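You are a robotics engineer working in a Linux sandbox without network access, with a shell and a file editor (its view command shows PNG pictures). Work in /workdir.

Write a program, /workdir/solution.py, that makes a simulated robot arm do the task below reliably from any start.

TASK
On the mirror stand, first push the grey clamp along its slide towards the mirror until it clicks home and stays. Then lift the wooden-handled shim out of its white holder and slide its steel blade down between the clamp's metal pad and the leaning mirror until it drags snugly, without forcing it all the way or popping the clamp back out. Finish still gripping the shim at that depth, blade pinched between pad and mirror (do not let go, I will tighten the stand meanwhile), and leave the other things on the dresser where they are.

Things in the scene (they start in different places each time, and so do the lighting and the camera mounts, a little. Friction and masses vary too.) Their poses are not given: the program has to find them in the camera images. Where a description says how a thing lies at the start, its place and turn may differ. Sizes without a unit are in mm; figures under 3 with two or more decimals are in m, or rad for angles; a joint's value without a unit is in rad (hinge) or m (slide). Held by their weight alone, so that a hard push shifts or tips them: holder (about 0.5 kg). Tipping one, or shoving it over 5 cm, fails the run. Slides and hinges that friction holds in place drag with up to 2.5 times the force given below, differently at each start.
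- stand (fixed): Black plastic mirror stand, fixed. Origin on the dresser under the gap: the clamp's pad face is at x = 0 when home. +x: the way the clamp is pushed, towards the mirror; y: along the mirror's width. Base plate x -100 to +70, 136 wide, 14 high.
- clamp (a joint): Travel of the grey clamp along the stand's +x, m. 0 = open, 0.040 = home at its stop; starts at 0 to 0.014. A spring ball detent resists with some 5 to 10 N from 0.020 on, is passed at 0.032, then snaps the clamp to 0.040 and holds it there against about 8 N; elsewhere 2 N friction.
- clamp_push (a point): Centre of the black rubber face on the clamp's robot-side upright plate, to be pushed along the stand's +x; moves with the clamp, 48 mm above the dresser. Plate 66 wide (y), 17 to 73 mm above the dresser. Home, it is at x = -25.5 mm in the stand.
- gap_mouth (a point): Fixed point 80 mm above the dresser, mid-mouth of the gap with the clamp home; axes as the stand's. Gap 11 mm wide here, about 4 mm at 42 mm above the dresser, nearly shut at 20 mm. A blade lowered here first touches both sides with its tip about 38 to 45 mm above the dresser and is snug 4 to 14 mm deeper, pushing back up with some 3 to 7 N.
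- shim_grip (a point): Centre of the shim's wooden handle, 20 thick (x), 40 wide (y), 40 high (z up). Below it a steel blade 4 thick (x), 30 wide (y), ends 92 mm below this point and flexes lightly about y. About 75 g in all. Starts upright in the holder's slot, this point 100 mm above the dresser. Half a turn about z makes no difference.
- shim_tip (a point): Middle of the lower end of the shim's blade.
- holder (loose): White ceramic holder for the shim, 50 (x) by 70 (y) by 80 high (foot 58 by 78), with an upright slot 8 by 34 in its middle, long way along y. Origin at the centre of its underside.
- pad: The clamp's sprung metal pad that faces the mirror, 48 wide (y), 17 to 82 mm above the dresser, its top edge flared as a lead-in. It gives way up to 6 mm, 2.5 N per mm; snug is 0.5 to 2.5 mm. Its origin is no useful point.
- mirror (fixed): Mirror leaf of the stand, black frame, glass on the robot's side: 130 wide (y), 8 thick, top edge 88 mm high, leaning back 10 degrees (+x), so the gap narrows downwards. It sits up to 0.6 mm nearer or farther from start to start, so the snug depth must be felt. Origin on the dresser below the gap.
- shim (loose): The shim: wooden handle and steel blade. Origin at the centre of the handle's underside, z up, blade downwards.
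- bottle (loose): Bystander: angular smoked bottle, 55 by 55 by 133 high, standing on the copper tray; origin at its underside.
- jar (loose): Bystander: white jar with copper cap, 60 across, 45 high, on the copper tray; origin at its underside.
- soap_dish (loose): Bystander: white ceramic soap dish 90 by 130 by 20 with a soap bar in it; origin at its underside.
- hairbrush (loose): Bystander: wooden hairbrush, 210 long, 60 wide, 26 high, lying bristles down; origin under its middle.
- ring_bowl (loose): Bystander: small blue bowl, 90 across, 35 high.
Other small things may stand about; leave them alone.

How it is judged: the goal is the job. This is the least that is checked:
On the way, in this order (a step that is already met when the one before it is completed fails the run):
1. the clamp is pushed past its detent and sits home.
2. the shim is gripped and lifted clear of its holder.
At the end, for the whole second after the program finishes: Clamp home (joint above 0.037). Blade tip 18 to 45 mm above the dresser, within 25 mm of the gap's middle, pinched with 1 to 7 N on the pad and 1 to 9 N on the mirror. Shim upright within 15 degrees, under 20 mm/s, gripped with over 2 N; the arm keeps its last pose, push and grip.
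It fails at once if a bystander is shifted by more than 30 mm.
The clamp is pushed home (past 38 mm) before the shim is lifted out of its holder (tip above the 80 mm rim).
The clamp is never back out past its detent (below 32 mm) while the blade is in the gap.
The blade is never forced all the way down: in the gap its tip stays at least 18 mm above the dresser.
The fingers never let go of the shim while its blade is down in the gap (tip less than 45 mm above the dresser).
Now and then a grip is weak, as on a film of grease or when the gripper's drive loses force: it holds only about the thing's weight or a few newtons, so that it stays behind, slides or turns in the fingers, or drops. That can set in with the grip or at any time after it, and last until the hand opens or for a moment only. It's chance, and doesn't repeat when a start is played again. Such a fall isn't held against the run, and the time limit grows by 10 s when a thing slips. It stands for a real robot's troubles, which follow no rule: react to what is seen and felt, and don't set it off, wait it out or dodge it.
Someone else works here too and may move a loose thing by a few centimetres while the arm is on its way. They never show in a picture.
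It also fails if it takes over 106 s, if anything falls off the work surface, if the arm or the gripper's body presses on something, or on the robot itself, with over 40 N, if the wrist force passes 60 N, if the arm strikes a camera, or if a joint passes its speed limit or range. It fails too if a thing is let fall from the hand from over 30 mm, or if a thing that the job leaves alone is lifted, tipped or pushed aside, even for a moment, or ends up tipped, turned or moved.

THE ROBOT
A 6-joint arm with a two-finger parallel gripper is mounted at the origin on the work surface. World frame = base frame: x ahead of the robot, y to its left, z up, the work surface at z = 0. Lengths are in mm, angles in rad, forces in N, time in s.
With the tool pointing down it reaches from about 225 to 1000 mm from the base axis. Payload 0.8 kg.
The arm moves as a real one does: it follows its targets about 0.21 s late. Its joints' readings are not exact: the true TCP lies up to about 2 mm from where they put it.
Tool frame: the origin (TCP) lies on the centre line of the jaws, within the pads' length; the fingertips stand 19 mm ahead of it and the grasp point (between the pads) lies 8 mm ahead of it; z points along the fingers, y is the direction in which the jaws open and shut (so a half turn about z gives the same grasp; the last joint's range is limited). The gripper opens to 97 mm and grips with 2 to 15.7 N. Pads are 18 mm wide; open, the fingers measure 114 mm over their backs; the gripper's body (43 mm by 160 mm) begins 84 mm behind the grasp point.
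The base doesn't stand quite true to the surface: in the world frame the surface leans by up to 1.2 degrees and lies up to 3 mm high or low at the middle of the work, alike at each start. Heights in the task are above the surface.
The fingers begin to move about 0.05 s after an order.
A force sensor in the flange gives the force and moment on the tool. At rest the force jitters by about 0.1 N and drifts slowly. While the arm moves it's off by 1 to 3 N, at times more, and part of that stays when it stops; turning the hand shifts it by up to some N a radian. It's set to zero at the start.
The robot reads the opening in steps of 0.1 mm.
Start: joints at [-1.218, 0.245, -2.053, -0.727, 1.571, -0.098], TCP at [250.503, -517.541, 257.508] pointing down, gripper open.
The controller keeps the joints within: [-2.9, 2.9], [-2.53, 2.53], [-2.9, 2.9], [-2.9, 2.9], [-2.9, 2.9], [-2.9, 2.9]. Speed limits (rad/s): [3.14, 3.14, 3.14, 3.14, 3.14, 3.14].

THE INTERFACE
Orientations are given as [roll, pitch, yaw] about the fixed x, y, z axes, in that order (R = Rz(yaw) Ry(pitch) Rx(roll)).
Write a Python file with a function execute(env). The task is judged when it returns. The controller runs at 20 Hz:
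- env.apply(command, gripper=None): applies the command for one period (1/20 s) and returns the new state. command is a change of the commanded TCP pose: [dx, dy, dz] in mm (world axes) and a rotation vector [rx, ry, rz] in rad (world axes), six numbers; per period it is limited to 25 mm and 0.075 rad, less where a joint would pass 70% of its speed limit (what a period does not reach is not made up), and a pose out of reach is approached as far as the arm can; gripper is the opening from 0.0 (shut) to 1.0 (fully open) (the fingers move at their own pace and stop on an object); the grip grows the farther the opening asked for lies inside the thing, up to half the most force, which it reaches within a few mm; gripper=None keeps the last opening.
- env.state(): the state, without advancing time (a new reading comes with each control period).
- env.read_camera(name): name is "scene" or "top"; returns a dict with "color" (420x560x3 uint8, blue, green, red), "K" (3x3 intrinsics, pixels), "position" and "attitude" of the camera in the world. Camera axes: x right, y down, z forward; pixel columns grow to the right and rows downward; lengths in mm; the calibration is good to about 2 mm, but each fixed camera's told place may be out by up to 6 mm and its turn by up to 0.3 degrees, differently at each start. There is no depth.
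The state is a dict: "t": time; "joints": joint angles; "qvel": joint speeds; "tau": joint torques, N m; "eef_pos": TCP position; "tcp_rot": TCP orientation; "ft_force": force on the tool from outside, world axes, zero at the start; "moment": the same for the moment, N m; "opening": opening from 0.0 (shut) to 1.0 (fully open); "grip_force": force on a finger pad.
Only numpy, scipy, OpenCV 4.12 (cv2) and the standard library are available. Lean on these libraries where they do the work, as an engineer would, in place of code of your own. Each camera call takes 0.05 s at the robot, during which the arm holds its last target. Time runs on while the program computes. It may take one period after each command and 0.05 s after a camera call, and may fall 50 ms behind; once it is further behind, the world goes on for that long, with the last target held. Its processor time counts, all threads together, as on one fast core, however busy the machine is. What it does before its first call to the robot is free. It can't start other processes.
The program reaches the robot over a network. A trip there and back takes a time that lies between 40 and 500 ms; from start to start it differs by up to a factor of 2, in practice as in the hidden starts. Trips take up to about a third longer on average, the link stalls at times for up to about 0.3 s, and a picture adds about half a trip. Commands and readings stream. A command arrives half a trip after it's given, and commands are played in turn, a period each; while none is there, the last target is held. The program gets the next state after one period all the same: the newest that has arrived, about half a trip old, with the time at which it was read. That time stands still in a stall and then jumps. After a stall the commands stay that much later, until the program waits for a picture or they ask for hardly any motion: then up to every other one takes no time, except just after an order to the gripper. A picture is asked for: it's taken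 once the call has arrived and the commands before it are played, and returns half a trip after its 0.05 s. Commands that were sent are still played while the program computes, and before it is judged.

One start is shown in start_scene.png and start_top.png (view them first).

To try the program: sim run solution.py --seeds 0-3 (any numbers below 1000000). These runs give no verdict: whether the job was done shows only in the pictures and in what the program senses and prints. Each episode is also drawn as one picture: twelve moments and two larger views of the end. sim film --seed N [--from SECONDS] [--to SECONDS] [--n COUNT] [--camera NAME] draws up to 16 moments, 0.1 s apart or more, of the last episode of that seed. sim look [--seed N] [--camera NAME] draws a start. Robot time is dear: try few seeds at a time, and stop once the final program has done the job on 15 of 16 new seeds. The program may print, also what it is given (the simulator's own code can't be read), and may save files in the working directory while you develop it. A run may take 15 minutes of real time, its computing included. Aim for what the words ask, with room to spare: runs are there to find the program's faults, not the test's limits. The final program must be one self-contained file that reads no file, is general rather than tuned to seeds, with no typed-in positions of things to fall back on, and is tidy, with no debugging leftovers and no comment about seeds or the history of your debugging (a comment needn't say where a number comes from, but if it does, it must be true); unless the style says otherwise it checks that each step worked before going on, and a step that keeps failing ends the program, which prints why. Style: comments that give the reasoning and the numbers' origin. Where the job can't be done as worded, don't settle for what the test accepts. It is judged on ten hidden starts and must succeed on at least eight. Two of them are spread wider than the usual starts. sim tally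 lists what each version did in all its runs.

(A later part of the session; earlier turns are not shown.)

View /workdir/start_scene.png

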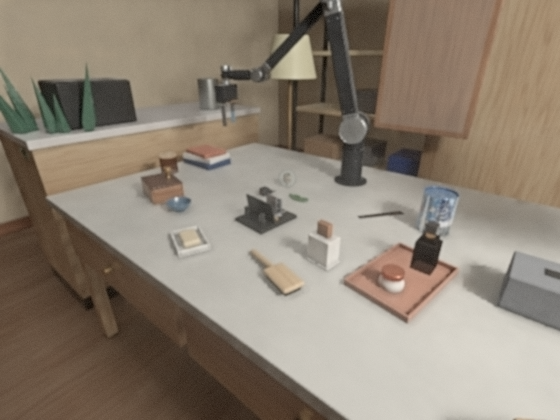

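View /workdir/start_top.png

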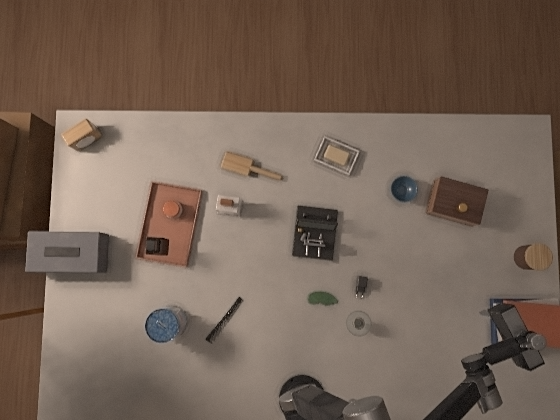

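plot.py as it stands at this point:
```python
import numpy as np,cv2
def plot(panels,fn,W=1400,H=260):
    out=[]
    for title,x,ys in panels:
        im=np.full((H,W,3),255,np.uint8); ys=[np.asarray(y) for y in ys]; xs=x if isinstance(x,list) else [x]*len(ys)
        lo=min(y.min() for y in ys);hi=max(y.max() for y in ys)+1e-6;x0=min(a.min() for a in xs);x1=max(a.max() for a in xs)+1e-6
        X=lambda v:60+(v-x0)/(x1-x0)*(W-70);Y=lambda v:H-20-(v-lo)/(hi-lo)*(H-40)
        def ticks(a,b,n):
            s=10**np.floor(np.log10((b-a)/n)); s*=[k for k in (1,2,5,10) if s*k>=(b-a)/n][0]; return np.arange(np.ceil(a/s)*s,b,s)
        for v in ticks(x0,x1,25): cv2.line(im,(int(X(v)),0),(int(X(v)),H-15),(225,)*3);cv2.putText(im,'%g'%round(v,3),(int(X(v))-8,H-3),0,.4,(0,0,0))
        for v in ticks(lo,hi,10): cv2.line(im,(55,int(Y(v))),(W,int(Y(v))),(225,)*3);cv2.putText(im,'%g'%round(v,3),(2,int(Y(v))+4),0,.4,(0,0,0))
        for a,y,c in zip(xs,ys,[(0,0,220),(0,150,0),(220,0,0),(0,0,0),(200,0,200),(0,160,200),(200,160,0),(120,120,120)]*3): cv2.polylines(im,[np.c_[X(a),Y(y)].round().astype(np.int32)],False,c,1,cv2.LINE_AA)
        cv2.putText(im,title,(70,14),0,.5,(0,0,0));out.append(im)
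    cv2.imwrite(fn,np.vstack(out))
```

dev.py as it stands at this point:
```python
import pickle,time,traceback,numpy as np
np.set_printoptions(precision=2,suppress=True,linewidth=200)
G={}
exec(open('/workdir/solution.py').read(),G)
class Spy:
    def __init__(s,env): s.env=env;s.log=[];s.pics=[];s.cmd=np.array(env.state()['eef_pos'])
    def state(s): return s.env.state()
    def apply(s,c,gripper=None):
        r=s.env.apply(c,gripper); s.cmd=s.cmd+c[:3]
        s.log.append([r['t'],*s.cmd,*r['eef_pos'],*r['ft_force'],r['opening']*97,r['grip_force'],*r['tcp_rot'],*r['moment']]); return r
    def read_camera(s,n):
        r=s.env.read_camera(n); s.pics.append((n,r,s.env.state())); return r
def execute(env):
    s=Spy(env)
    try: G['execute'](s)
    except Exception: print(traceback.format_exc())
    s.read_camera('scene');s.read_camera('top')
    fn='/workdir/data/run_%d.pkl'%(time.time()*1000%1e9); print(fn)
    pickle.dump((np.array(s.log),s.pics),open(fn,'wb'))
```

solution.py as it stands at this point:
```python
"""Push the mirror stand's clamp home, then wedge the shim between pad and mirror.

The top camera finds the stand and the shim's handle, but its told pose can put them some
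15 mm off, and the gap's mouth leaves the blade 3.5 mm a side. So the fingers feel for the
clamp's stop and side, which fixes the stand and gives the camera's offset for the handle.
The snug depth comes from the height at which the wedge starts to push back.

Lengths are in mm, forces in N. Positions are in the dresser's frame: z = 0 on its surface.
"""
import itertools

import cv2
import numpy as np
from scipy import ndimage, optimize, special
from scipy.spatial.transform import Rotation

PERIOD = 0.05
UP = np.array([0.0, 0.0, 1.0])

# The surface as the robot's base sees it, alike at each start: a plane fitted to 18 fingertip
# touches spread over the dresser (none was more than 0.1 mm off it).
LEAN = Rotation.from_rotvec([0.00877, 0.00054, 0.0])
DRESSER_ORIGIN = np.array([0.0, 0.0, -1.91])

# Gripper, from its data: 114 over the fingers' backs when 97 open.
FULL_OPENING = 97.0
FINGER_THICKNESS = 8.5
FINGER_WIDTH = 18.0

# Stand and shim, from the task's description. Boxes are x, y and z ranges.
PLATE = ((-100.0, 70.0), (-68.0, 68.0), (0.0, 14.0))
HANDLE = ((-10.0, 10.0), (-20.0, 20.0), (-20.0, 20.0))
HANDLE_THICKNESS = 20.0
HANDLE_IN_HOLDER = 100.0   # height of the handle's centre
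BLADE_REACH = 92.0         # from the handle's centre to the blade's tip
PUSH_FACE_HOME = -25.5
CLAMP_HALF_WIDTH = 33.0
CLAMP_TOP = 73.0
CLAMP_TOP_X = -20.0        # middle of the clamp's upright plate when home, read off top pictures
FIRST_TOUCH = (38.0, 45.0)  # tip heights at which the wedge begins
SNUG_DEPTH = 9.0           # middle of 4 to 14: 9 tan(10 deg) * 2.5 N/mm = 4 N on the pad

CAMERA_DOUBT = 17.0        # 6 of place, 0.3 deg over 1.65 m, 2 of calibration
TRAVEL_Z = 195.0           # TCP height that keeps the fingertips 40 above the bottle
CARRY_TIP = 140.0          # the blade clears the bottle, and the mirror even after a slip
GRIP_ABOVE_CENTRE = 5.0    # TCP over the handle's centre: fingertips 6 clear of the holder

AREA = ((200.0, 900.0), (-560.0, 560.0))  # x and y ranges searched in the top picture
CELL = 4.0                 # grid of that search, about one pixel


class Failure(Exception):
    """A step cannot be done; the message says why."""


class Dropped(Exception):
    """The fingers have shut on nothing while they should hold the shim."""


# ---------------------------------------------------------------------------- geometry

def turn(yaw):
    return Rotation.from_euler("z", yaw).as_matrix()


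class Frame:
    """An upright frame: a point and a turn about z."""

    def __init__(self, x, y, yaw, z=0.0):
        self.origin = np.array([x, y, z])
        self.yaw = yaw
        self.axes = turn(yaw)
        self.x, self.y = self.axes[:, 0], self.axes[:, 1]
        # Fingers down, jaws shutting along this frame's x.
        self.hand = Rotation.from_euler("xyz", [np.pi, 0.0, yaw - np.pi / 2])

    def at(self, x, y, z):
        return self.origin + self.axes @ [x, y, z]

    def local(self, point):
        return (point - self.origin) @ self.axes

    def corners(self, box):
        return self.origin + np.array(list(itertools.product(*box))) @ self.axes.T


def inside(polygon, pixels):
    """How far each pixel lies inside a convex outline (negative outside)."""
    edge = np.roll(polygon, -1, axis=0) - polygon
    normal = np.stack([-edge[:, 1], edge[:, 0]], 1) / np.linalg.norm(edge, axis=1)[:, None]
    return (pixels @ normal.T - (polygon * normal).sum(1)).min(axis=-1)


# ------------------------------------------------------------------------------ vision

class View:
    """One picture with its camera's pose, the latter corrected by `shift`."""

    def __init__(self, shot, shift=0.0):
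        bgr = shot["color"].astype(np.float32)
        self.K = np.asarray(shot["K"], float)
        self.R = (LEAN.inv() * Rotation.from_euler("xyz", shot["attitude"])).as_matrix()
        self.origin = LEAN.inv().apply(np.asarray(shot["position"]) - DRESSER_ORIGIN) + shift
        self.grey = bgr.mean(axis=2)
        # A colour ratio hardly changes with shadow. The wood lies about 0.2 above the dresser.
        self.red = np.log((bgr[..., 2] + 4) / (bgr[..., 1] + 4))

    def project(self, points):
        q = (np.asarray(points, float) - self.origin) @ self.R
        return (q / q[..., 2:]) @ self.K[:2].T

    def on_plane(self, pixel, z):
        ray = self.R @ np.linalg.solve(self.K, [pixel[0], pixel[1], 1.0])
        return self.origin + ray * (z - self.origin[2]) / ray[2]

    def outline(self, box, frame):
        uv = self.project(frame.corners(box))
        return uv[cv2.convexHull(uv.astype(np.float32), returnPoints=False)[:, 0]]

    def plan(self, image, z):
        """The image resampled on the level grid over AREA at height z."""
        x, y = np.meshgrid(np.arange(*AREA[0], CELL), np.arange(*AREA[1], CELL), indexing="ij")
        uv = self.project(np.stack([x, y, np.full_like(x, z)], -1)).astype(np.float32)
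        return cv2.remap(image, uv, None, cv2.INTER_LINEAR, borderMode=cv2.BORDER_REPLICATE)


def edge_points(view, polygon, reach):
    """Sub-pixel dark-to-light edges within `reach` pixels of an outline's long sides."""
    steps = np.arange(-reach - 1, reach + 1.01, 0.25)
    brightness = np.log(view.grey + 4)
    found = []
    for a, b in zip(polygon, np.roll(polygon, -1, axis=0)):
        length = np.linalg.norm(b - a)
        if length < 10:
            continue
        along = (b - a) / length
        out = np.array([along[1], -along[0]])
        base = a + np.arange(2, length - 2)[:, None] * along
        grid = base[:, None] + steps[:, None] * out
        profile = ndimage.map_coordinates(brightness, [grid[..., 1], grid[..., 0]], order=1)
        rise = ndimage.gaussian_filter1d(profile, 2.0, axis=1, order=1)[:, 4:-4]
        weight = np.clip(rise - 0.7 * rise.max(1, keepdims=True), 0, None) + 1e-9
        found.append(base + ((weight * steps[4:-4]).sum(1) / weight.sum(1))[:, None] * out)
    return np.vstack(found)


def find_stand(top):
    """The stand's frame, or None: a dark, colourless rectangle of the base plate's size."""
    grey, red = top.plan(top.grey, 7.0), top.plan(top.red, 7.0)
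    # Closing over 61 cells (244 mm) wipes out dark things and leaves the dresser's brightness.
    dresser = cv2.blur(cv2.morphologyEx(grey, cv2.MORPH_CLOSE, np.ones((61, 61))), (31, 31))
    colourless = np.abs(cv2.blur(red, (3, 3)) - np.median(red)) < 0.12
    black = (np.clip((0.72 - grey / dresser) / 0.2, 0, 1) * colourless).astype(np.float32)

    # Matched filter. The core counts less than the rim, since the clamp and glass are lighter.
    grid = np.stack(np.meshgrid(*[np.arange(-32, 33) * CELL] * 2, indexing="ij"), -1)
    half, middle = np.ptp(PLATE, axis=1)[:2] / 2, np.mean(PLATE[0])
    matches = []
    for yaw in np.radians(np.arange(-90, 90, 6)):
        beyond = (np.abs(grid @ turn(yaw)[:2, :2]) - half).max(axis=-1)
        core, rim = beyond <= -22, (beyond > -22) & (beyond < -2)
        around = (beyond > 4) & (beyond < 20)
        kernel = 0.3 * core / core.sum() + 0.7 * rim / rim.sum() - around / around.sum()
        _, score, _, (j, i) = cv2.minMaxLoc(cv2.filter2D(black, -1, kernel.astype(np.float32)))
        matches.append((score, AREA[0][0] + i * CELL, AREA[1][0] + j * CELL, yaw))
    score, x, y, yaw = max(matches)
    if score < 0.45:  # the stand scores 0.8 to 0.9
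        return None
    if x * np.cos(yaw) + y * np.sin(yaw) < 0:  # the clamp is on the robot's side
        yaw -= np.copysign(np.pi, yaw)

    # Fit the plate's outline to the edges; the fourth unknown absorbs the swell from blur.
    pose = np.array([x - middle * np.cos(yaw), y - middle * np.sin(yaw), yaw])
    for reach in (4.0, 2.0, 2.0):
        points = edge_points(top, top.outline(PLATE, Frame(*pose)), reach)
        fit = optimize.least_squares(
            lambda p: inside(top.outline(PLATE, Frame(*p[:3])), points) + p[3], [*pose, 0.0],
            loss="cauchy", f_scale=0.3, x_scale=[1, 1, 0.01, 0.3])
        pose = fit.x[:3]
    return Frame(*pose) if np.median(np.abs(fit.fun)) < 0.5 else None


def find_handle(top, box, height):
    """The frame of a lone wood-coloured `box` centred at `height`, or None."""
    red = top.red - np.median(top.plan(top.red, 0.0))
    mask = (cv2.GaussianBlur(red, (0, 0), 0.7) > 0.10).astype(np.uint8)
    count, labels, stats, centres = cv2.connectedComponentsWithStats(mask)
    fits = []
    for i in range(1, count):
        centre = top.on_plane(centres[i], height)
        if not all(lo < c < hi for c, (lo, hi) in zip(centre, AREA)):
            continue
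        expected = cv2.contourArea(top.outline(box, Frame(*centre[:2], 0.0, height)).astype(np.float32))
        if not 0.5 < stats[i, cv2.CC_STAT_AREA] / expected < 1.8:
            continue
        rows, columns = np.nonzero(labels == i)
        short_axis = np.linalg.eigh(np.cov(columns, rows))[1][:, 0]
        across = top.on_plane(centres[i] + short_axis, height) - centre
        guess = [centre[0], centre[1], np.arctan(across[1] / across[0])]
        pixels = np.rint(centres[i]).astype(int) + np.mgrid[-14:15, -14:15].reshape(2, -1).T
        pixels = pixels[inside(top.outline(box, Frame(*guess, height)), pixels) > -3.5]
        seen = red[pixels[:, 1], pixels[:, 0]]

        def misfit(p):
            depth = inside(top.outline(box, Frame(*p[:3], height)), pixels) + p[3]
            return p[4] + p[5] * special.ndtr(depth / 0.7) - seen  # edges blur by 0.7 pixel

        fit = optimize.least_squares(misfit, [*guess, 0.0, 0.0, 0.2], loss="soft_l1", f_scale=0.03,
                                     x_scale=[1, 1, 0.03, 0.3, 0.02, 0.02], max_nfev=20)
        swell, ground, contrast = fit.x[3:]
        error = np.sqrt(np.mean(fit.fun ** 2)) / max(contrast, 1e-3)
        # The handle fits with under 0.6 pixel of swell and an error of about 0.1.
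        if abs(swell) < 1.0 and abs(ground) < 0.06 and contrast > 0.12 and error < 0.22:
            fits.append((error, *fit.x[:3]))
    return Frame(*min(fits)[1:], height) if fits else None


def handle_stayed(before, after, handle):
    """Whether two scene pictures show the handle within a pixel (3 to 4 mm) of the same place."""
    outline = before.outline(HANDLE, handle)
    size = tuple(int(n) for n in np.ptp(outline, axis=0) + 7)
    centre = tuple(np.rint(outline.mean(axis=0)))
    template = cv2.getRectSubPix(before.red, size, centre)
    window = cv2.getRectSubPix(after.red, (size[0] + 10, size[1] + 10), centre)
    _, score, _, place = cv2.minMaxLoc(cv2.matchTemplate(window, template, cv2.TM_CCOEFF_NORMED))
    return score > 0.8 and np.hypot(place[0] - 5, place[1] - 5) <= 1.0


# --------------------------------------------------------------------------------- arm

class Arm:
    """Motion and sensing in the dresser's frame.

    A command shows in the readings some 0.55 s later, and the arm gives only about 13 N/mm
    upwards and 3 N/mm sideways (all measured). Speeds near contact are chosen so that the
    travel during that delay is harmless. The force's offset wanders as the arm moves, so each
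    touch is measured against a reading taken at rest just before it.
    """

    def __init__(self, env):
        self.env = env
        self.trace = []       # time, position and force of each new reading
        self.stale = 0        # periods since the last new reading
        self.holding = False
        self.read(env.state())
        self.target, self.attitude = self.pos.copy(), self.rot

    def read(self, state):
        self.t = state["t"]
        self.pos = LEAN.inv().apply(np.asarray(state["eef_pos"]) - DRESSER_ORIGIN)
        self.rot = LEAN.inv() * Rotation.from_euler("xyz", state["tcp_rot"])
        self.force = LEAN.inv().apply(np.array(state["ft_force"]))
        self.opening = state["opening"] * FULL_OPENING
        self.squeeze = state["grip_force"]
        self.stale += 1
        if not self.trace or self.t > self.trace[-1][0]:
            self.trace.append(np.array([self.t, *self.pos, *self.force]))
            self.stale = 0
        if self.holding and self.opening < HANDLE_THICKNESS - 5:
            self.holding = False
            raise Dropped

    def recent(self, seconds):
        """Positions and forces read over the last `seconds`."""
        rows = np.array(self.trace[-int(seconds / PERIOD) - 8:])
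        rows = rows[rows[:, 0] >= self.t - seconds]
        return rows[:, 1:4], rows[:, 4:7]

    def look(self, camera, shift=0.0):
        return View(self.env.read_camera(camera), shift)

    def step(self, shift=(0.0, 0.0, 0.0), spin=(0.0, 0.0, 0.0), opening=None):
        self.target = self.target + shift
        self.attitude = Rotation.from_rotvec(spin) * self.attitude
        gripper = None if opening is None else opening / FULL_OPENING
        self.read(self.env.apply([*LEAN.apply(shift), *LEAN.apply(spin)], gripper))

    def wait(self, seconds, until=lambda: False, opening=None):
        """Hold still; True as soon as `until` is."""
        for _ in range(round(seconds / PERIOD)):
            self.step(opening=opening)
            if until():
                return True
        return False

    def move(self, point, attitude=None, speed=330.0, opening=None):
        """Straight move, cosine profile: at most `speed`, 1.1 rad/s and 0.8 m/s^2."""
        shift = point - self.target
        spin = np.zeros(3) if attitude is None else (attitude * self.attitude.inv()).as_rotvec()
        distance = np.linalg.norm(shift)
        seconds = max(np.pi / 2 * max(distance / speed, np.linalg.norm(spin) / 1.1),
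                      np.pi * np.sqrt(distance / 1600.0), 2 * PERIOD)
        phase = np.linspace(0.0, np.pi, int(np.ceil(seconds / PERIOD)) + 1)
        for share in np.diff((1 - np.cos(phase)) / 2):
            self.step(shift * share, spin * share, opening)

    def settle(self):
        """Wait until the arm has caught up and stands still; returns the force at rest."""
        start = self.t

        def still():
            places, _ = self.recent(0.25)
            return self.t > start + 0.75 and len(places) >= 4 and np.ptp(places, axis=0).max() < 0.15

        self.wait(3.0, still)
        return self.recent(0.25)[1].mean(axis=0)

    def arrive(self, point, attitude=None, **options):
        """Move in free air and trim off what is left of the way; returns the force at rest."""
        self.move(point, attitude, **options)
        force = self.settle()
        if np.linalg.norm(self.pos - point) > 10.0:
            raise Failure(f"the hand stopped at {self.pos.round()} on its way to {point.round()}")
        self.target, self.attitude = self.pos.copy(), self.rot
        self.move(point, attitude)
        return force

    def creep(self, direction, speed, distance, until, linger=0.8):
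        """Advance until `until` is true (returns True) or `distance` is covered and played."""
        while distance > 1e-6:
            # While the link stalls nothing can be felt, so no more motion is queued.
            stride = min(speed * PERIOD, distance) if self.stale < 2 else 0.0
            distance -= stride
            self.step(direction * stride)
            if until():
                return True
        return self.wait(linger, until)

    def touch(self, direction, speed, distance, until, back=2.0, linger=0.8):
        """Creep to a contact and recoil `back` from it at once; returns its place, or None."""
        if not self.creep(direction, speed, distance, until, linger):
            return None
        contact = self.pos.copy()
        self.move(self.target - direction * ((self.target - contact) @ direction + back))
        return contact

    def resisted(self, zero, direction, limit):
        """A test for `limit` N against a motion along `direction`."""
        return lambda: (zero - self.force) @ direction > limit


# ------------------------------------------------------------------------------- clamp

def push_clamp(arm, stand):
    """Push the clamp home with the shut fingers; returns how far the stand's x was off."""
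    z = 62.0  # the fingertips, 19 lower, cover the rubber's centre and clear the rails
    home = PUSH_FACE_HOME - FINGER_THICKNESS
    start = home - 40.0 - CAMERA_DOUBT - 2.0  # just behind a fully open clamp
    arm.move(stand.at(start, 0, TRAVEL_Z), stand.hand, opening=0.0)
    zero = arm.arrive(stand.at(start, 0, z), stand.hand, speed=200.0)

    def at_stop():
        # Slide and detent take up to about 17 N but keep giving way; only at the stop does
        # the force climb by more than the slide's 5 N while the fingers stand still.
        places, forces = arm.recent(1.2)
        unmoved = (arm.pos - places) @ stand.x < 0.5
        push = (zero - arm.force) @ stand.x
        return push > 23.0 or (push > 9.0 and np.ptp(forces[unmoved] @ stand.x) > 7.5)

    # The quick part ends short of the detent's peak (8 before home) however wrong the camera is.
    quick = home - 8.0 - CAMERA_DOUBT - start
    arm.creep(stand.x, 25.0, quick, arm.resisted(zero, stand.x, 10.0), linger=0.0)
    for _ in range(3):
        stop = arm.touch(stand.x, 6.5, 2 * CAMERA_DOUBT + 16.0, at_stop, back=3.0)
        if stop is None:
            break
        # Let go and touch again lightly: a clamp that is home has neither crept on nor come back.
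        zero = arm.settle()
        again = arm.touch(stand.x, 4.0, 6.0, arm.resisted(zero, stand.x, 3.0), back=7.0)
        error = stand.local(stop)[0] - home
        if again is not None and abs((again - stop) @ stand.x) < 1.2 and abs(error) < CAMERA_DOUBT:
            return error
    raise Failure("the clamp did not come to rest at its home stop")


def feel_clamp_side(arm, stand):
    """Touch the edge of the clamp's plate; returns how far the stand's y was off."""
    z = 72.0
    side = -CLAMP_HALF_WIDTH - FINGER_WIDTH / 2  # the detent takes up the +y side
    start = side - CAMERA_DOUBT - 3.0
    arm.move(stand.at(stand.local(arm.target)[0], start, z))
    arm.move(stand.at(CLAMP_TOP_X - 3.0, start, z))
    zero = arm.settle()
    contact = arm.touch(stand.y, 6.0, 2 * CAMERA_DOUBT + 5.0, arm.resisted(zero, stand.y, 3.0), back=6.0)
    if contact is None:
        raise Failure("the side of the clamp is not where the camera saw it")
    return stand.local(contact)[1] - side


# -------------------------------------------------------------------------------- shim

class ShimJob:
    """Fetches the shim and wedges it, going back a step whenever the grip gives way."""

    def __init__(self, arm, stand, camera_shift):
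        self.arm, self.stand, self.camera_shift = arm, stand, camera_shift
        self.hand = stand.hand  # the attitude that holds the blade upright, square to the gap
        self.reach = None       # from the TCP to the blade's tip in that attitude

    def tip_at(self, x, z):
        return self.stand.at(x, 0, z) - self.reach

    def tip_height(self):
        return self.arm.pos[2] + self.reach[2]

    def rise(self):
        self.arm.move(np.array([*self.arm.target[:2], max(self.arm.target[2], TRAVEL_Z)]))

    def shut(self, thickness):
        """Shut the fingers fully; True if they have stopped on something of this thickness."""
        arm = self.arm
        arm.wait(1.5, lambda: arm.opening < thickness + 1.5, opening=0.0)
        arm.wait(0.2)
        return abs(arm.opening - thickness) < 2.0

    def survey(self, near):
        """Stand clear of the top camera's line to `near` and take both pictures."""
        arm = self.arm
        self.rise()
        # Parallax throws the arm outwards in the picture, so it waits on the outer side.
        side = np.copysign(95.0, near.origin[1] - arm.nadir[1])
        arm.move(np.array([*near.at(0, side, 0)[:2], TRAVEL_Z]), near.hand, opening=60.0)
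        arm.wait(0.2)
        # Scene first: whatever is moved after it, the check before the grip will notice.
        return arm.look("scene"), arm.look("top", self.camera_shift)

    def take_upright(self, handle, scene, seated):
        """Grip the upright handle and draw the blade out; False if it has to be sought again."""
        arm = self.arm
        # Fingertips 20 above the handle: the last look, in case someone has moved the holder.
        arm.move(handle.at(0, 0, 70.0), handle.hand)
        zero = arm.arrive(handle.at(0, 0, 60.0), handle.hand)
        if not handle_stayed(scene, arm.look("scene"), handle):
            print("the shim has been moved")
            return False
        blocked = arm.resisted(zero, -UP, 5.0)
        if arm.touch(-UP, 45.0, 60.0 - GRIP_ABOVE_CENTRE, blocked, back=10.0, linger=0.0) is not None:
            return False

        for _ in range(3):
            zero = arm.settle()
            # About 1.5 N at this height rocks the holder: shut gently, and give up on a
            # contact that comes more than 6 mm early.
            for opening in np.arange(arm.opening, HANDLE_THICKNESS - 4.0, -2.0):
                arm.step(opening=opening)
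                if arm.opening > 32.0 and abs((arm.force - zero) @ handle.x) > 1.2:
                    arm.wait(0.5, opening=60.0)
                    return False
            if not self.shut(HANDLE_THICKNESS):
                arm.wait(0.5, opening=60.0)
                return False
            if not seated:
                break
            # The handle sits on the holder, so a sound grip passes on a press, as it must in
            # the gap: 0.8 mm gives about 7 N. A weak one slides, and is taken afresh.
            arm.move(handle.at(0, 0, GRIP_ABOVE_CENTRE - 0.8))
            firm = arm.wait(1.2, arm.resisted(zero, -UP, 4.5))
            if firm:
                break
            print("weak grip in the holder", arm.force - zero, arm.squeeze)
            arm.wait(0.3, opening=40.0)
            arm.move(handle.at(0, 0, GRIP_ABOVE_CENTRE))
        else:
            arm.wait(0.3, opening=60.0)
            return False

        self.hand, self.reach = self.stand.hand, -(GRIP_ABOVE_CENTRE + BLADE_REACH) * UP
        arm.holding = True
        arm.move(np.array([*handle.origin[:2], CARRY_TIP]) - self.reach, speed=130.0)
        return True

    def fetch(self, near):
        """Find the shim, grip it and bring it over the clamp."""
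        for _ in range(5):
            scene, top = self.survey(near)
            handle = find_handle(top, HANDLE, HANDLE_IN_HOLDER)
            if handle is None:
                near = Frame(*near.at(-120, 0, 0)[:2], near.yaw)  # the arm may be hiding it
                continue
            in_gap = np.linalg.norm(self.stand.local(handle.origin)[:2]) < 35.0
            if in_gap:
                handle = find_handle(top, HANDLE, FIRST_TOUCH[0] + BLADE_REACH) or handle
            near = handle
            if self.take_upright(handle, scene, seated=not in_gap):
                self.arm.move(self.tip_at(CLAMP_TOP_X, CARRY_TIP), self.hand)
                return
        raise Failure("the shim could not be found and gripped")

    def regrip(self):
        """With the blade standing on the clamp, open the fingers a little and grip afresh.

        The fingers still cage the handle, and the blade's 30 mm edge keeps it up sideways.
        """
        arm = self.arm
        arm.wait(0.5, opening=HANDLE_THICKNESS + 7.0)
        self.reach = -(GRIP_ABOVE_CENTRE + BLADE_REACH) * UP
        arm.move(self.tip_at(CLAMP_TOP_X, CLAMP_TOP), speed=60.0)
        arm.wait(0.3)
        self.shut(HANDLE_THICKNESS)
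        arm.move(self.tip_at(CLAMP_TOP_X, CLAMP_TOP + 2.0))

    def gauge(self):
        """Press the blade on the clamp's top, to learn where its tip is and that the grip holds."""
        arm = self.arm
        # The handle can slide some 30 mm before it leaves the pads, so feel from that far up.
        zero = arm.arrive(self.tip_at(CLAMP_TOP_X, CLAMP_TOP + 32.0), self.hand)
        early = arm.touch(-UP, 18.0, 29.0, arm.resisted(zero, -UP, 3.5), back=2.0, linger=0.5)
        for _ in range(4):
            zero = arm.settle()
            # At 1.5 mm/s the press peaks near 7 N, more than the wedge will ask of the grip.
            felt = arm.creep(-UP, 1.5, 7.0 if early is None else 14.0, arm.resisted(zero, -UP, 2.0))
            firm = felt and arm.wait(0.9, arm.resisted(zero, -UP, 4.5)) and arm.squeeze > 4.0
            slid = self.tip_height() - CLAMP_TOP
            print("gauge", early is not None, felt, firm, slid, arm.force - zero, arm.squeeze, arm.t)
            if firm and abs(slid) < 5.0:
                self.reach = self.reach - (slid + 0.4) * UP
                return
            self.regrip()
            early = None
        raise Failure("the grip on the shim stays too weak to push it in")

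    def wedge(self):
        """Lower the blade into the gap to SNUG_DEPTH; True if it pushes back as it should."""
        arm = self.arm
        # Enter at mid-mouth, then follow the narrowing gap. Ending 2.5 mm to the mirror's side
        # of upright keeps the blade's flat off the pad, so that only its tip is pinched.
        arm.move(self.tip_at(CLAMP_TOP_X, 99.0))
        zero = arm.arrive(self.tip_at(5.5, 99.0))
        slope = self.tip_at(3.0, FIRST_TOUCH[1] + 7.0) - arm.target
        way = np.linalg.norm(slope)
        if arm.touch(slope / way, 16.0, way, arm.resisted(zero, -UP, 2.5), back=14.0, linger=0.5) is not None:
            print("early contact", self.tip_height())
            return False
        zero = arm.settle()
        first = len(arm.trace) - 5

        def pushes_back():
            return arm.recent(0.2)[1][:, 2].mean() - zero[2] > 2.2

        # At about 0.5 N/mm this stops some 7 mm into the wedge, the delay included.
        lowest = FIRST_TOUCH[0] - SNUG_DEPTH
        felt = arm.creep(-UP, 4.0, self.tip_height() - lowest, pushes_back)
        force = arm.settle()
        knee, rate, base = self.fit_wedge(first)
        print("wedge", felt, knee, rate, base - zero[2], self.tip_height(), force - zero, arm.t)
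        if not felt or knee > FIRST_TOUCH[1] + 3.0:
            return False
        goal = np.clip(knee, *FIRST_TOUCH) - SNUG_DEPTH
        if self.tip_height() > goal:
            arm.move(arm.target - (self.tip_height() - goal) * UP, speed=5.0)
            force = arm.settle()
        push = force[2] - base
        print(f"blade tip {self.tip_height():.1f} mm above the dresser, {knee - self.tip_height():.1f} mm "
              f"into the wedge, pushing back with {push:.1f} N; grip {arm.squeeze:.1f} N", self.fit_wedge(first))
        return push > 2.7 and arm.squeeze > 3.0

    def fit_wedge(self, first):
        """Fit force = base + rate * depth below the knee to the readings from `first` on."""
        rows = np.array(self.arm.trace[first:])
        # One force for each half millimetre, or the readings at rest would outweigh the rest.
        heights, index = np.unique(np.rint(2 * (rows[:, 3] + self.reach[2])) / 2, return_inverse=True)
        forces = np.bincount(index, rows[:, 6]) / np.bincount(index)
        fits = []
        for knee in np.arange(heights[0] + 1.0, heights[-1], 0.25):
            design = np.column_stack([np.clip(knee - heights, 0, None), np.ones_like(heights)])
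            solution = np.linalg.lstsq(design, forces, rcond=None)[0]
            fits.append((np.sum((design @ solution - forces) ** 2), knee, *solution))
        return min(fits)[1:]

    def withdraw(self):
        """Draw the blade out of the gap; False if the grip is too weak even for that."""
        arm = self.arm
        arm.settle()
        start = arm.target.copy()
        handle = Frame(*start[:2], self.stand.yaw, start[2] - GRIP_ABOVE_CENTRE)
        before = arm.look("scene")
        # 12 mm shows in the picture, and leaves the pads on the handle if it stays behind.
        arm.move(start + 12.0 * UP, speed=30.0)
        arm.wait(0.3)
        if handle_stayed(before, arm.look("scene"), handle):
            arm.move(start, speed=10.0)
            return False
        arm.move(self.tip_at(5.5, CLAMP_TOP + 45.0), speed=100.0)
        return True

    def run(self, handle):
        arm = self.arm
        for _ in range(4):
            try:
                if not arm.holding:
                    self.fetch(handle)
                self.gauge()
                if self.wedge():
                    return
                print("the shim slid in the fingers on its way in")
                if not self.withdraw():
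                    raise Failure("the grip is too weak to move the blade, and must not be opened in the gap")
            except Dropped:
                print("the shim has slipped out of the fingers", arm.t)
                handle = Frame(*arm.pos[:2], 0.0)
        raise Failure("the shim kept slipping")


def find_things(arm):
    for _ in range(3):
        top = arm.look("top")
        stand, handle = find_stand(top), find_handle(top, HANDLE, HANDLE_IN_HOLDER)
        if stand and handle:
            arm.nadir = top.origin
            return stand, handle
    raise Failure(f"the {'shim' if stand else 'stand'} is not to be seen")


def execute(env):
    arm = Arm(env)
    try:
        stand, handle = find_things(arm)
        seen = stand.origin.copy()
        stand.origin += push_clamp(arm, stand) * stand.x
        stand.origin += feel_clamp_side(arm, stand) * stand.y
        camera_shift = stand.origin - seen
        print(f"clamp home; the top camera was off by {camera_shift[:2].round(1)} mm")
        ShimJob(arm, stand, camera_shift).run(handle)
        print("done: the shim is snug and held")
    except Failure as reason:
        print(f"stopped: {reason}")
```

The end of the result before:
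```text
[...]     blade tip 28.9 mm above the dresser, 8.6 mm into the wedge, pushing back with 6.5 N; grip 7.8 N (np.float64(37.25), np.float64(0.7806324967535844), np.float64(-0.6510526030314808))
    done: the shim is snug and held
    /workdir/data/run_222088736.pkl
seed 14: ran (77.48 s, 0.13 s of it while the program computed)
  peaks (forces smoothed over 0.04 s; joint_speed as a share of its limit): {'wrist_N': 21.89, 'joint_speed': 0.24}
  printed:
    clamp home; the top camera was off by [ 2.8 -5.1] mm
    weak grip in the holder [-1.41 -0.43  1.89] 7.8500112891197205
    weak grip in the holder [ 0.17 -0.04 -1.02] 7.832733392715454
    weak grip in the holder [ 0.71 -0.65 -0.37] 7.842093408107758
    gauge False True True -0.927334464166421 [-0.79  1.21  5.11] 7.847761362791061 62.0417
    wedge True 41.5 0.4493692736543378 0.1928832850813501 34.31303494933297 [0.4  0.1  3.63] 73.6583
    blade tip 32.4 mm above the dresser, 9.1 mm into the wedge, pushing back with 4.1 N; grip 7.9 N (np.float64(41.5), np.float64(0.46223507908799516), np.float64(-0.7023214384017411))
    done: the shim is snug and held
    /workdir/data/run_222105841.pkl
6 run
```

```bash
cd /workdir; cat > t5.py <<'E'
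import sys,pickle,numpy as np
from plot import plot
P=[]
for a in sys.argv[1:]:
    fn,t0,t1=a.split(':')
    L,pics=pickle.load(open(f'data/run_{fn}.pkl','rb')); t=L[:,0]; m=(t>float(t0))&(t<float(t1))
    f=L[m,7:10]-L[m,7:10][0]; z0=np.median(L[m,6])
    P+=[(fn+' f, squeeze',t[m],list(np.clip(f,-10,10).T)+[L[m,11]]),('z cmd, z, opening-20',t[m],[np.clip(L[m,3]+.77-z0,-3,5),np.clip(L[m,6]-z0,-3,5),np.clip(L[m,10]-20,-3,5)])]
plot(P,'pics/z.png',H=260)
E
python3 t5.py 222057216:33:54 222105841:28:56
```

View /workdir/pics/z.png

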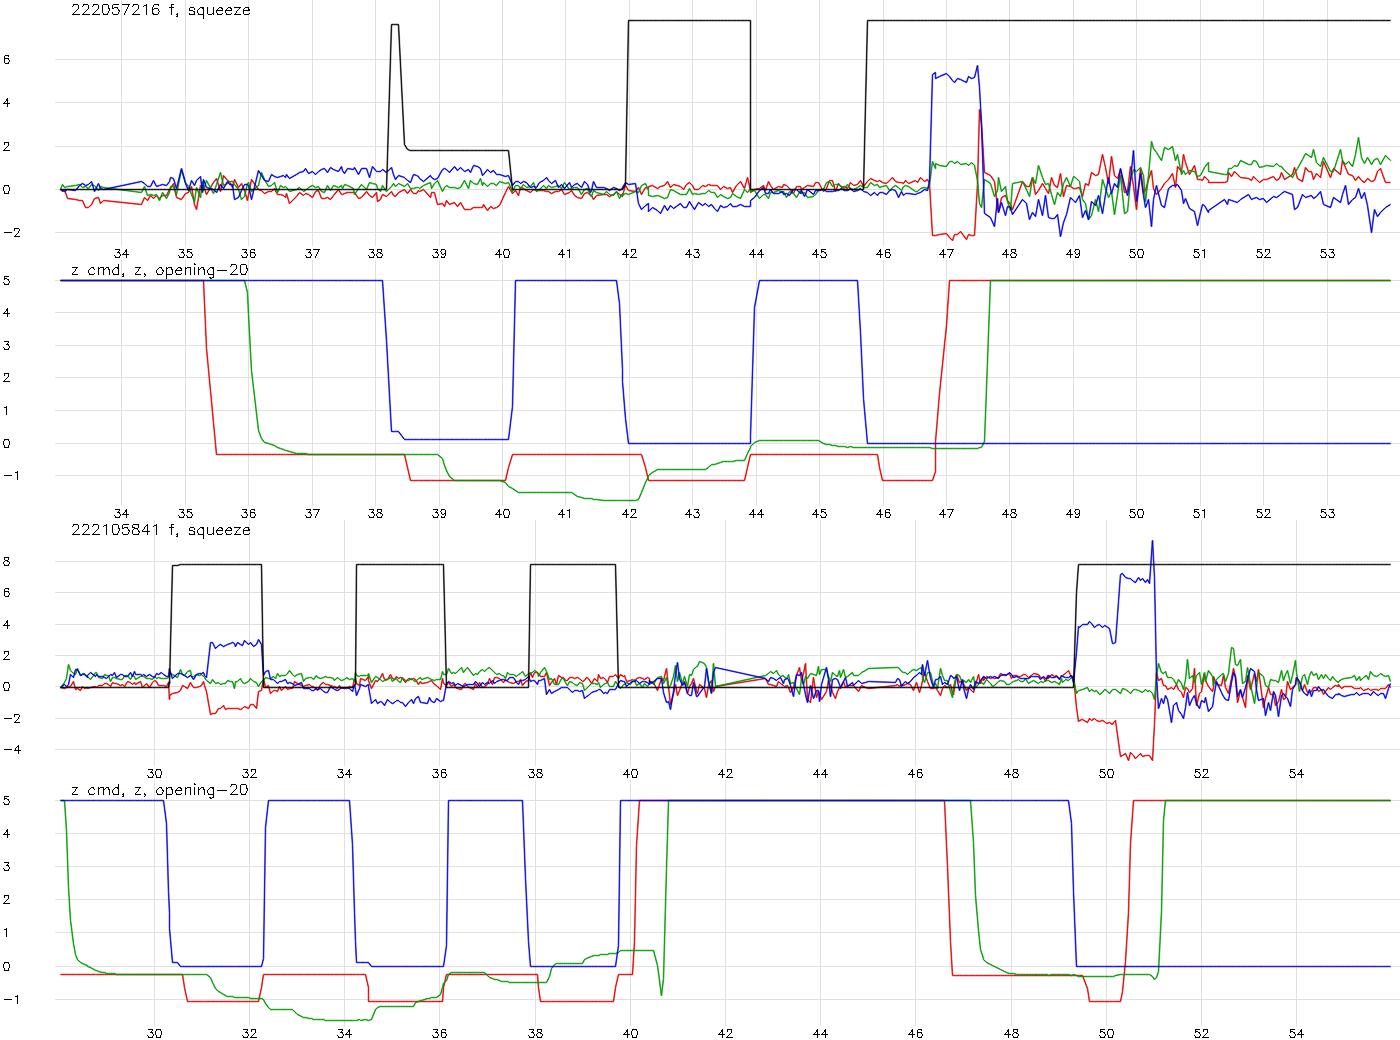

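```bash
cd /workdir; python3 - <<'E'
s=open('solution.py').read()
a=s.index("            # The handle sits on the holder, so a sound"); b=s.index("        else:\n            arm.wait(0.3, opening=60.0)")
s=s[:a]+'''            if self.press(zero, 3.0):  # the handle sits on the holder
                break
            print("weak grip in the holder", arm.force - zero, arm.squeeze)
            arm.wait(0.3, opening=40.0)
            # Come back from above, so that the joints' friction is taken up downwards again.
            arm.move(handle.at(0, 0, GRIP_ABOVE_CENTRE + 6.0))
            arm.move(handle.at(0, 0, GRIP_ABOVE_CENTRE))
'''+s[b:]
s=s.replace('''    def survey(self, near):''','''    def press(self, zero, distance):
        """Press the shim down on what is under it; True if the grip bears what the wedge will ask.

        At 1.5 mm/s the delay takes a firm grip from 2 N on to about 7 N; a weak one slides.
        """
        arm = self.arm
        start = arm.pos[2]
        for limit in (2.0, 4.5):
            if not arm.creep(-UP, 1.5, distance, arm.resisted(zero, -UP, limit)):
                return False
            if arm.wait(0.7, arm.resisted(zero, -UP, 4.5)):
                return arm.squeeze > 4.0
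            distance = 1.0
        return False

    def survey(self, near):''').replace("        start = arm.pos[2]\n        for limit","        for limit")
a=s.index("            # At 1.5 mm/s the press peaks"); b=s.index("            slid = self.tip_height()")
s=s[:a]+"            firm = self.press(zero, 7.0 if early is None else 14.0)\n"+s[b:]
s=s.replace("early is not None, felt, firm","early is not None, firm").replace("(slid + 0.4)","(slid + 0.6)")
open('solution.py','w').write(s)
E
cat > dev.py <<'E'
import pickle,time,traceback,os,json,sys,numpy as np
np.set_printoptions(precision=2,suppress=True,linewidth=200)
G={}
exec(open('/workdir/solution.py').read(),G)
INJ=json.load(open('/workdir/inj.json'))
class Spy:
    """Logs; optionally fakes a loose grip: INJ={fn, delay, len, opening}."""
    def __init__(s,env): s.env=env;s.log=[];s.pics=[];s.cmd=np.array(env.state()['eef_pos']);s.n=0;s.g=1.;s.on=False;s.over=False
    def state(s): return s.env.state()
    def apply(s,c,gripper=None):
        if gripper is not None: s.g=gripper
        if INJ and not s.over:
            f=sys._getframe();names=[]
            while f: names.append(f.f_code.co_name);f=f.f_back
            if s.n or (INJ['fn'] in names and INJ.get('notfn','-') not in names and s.log[-1][10]<22 and s.log[-1][11]>5 and s.log[-1][6]>INJ.get('z',0)): s.n+=1
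            k=s.n-1-INJ['delay']*20
            if k>=0:
                if k>=INJ['len']*20 or s.g>0.23: s.over=True;gripper=s.g
                else:
                    if not s.on: print('INJECT',s.log[-1][0],np.array(s.log[-1][4:7]))
                    s.on=True;gripper=INJ['opening']/97
        r=s.env.apply(c,gripper); s.cmd=s.cmd+c[:3]
        s.log.append([r['t'],*s.cmd,*r['eef_pos'],*r['ft_force'],r['opening']*97,r['grip_force'],*r['tcp_rot'],*r['moment'],*r['joints']]); return r
    def read_camera(s,n):
        r=s.env.read_camera(n); s.pics.append((n,r,s.env.state())); return r
def execute(env):
    s=Spy(env)
    try: G['execute'](s)
    except Exception: print(traceback.format_exc())
    s.read_camera('scene');s.read_camera('top')
    fn='/workdir/data/run_%d.pkl'%(time.time()*1000%1e9); print(fn)
    pickle.dump((np.array(s.log),s.pics),open(fn,'wb'))
E
echo '{"fn":"fetch","z":215,"delay":0.8,"len":0.4,"opening":22}' > inj.json; sim run dev.py --seeds 15-17 | grep -v drawn | tee out.txt
cat > t6.py <<'E'
import sys,pickle,numpy as np,cv2
ims=[]
for fn in sys.argv[1:]:
    L,pics=pickle.load(open(fn,'rb'))
    tops=[p[1]['color'] for p in pics if p[0]=='top']
    ims.append(np.hstack([cv2.resize(t[120:360,130:460],None,fx=2.4,fy=2.4,interpolation=2) for t in (tops[min(2,len(tops)-1)],tops[-1])]))
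cv2.imwrite('pics/z.png',np.vstack(ims))
E
python3 t6.py $(grep -o 'data/run_.*pkl' out.txt)
```

View /workdir/pics/z.png

```text
seed 15: ran (29.52 s, 0.12 s of it while the program computed)
  peaks (forces smoothed over 0.04 s; joint_speed as a share of its limit): {'wrist_N': 39.36, 'joint_speed': 0.38}
  printed:
    stopped: the clamp did not come to rest at its home stop
    /workdir/data/run_222174451.pkl
seed 16: ran (67.83 s, 0.12 s of it while the program computed)
  peaks (forces smoothed over 0.04 s; joint_speed as a share of its limit): {'wrist_N': 27.4, 'joint_speed': 0.36}
  printed:
    clamp home; the top camera was off by [7.1 4.6] mm
    INJECT 38.1917 [526.52 160.08 237.37]
    the shim has slipped out of the fingers 39.2167
    the shim has been moved
    the shim has been moved
    the shim has been moved
    the shim has been moved
    the shim has been moved
    stopped: the shim could not be found and gripped
    /workdir/data/run_222200621.pkl
seed 17: ran (29.87 s, 0.12 s of it while the program computed)
  peaks (forces smoothed over 0.04 s; joint_speed as a share of its limit): {'wrist_N': 38.59, 'joint_speed': 0.35}
  printed:
    stopped: the clamp did not come to rest at its home stop
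    /workdir/data/run_222175254.pkl
3 run
```

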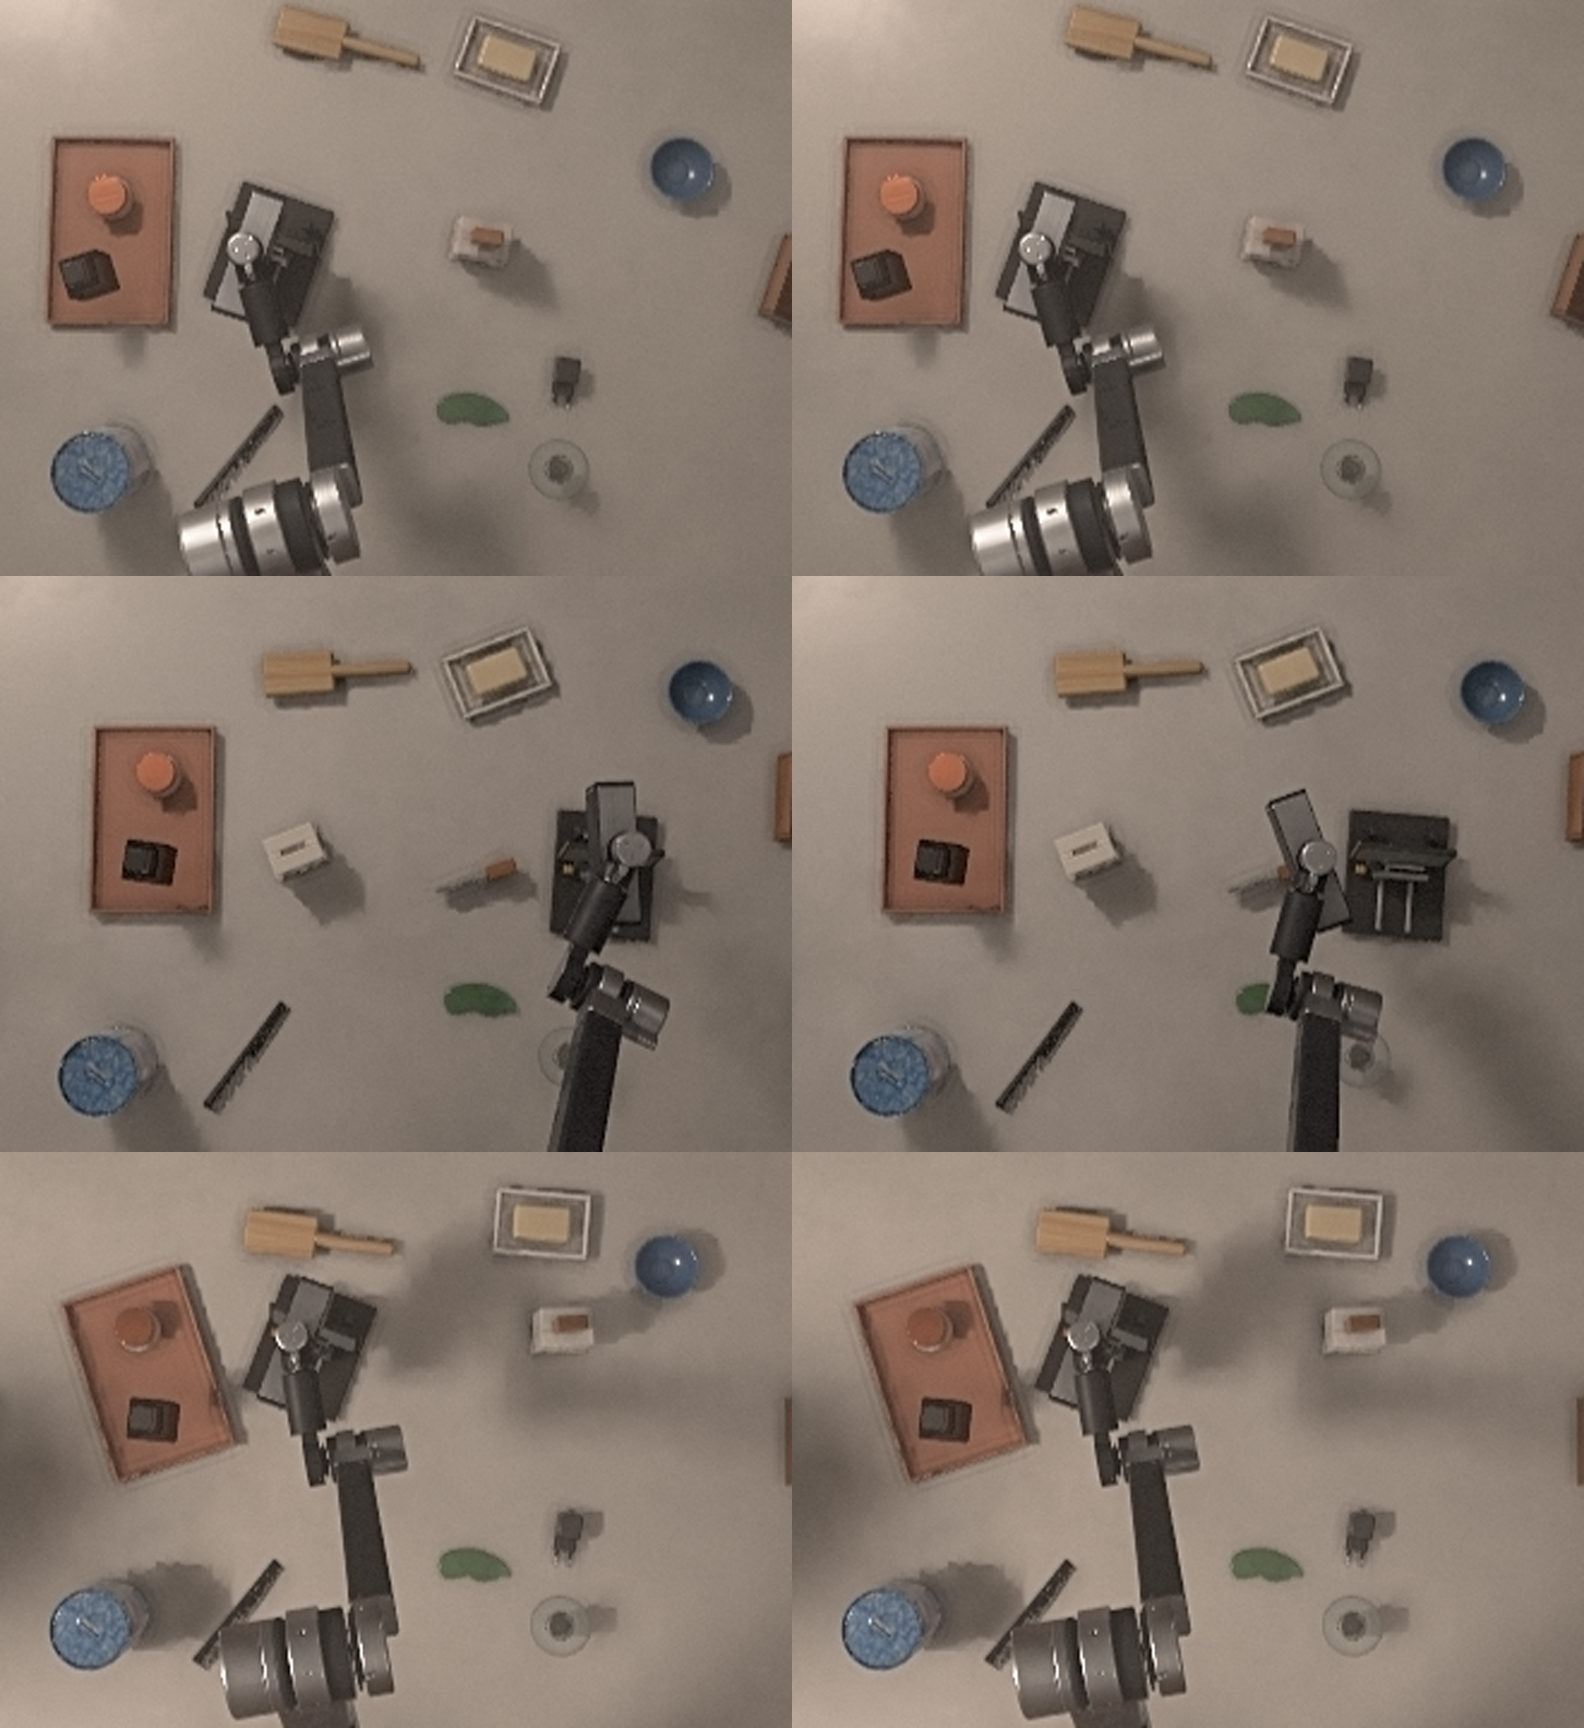

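```bash
cd /workdir; cat > t7.py <<'E'
import sys,pickle,numpy as np
from plot import plot
G={};exec(open('solution.py').read(),G)
P=[]
for fn in sys.argv[1:]:
    L,pics=pickle.load(open(f'data/run_{fn}.pkl','rb')); t=L[:,0]; m=(t>7)&(t<29)
    S=G['find_stand'](G['View'](pics[0][1]))
    f=(L[m,7:10]-L[m,7:10][0])@S.axes
    P+=[(fn+' f',t[m],list(f.T)),('x cmd, x',t[m],[np.clip(S.local(L[m,1:4])[:,0],-55,0),np.clip(S.local(L[m,4:7])[:,0],-55,0)])]
plot(P,'pics/z.png',H=300)
E
python3 t7.py 222174451 222175254
```

View /workdir/pics/z.png

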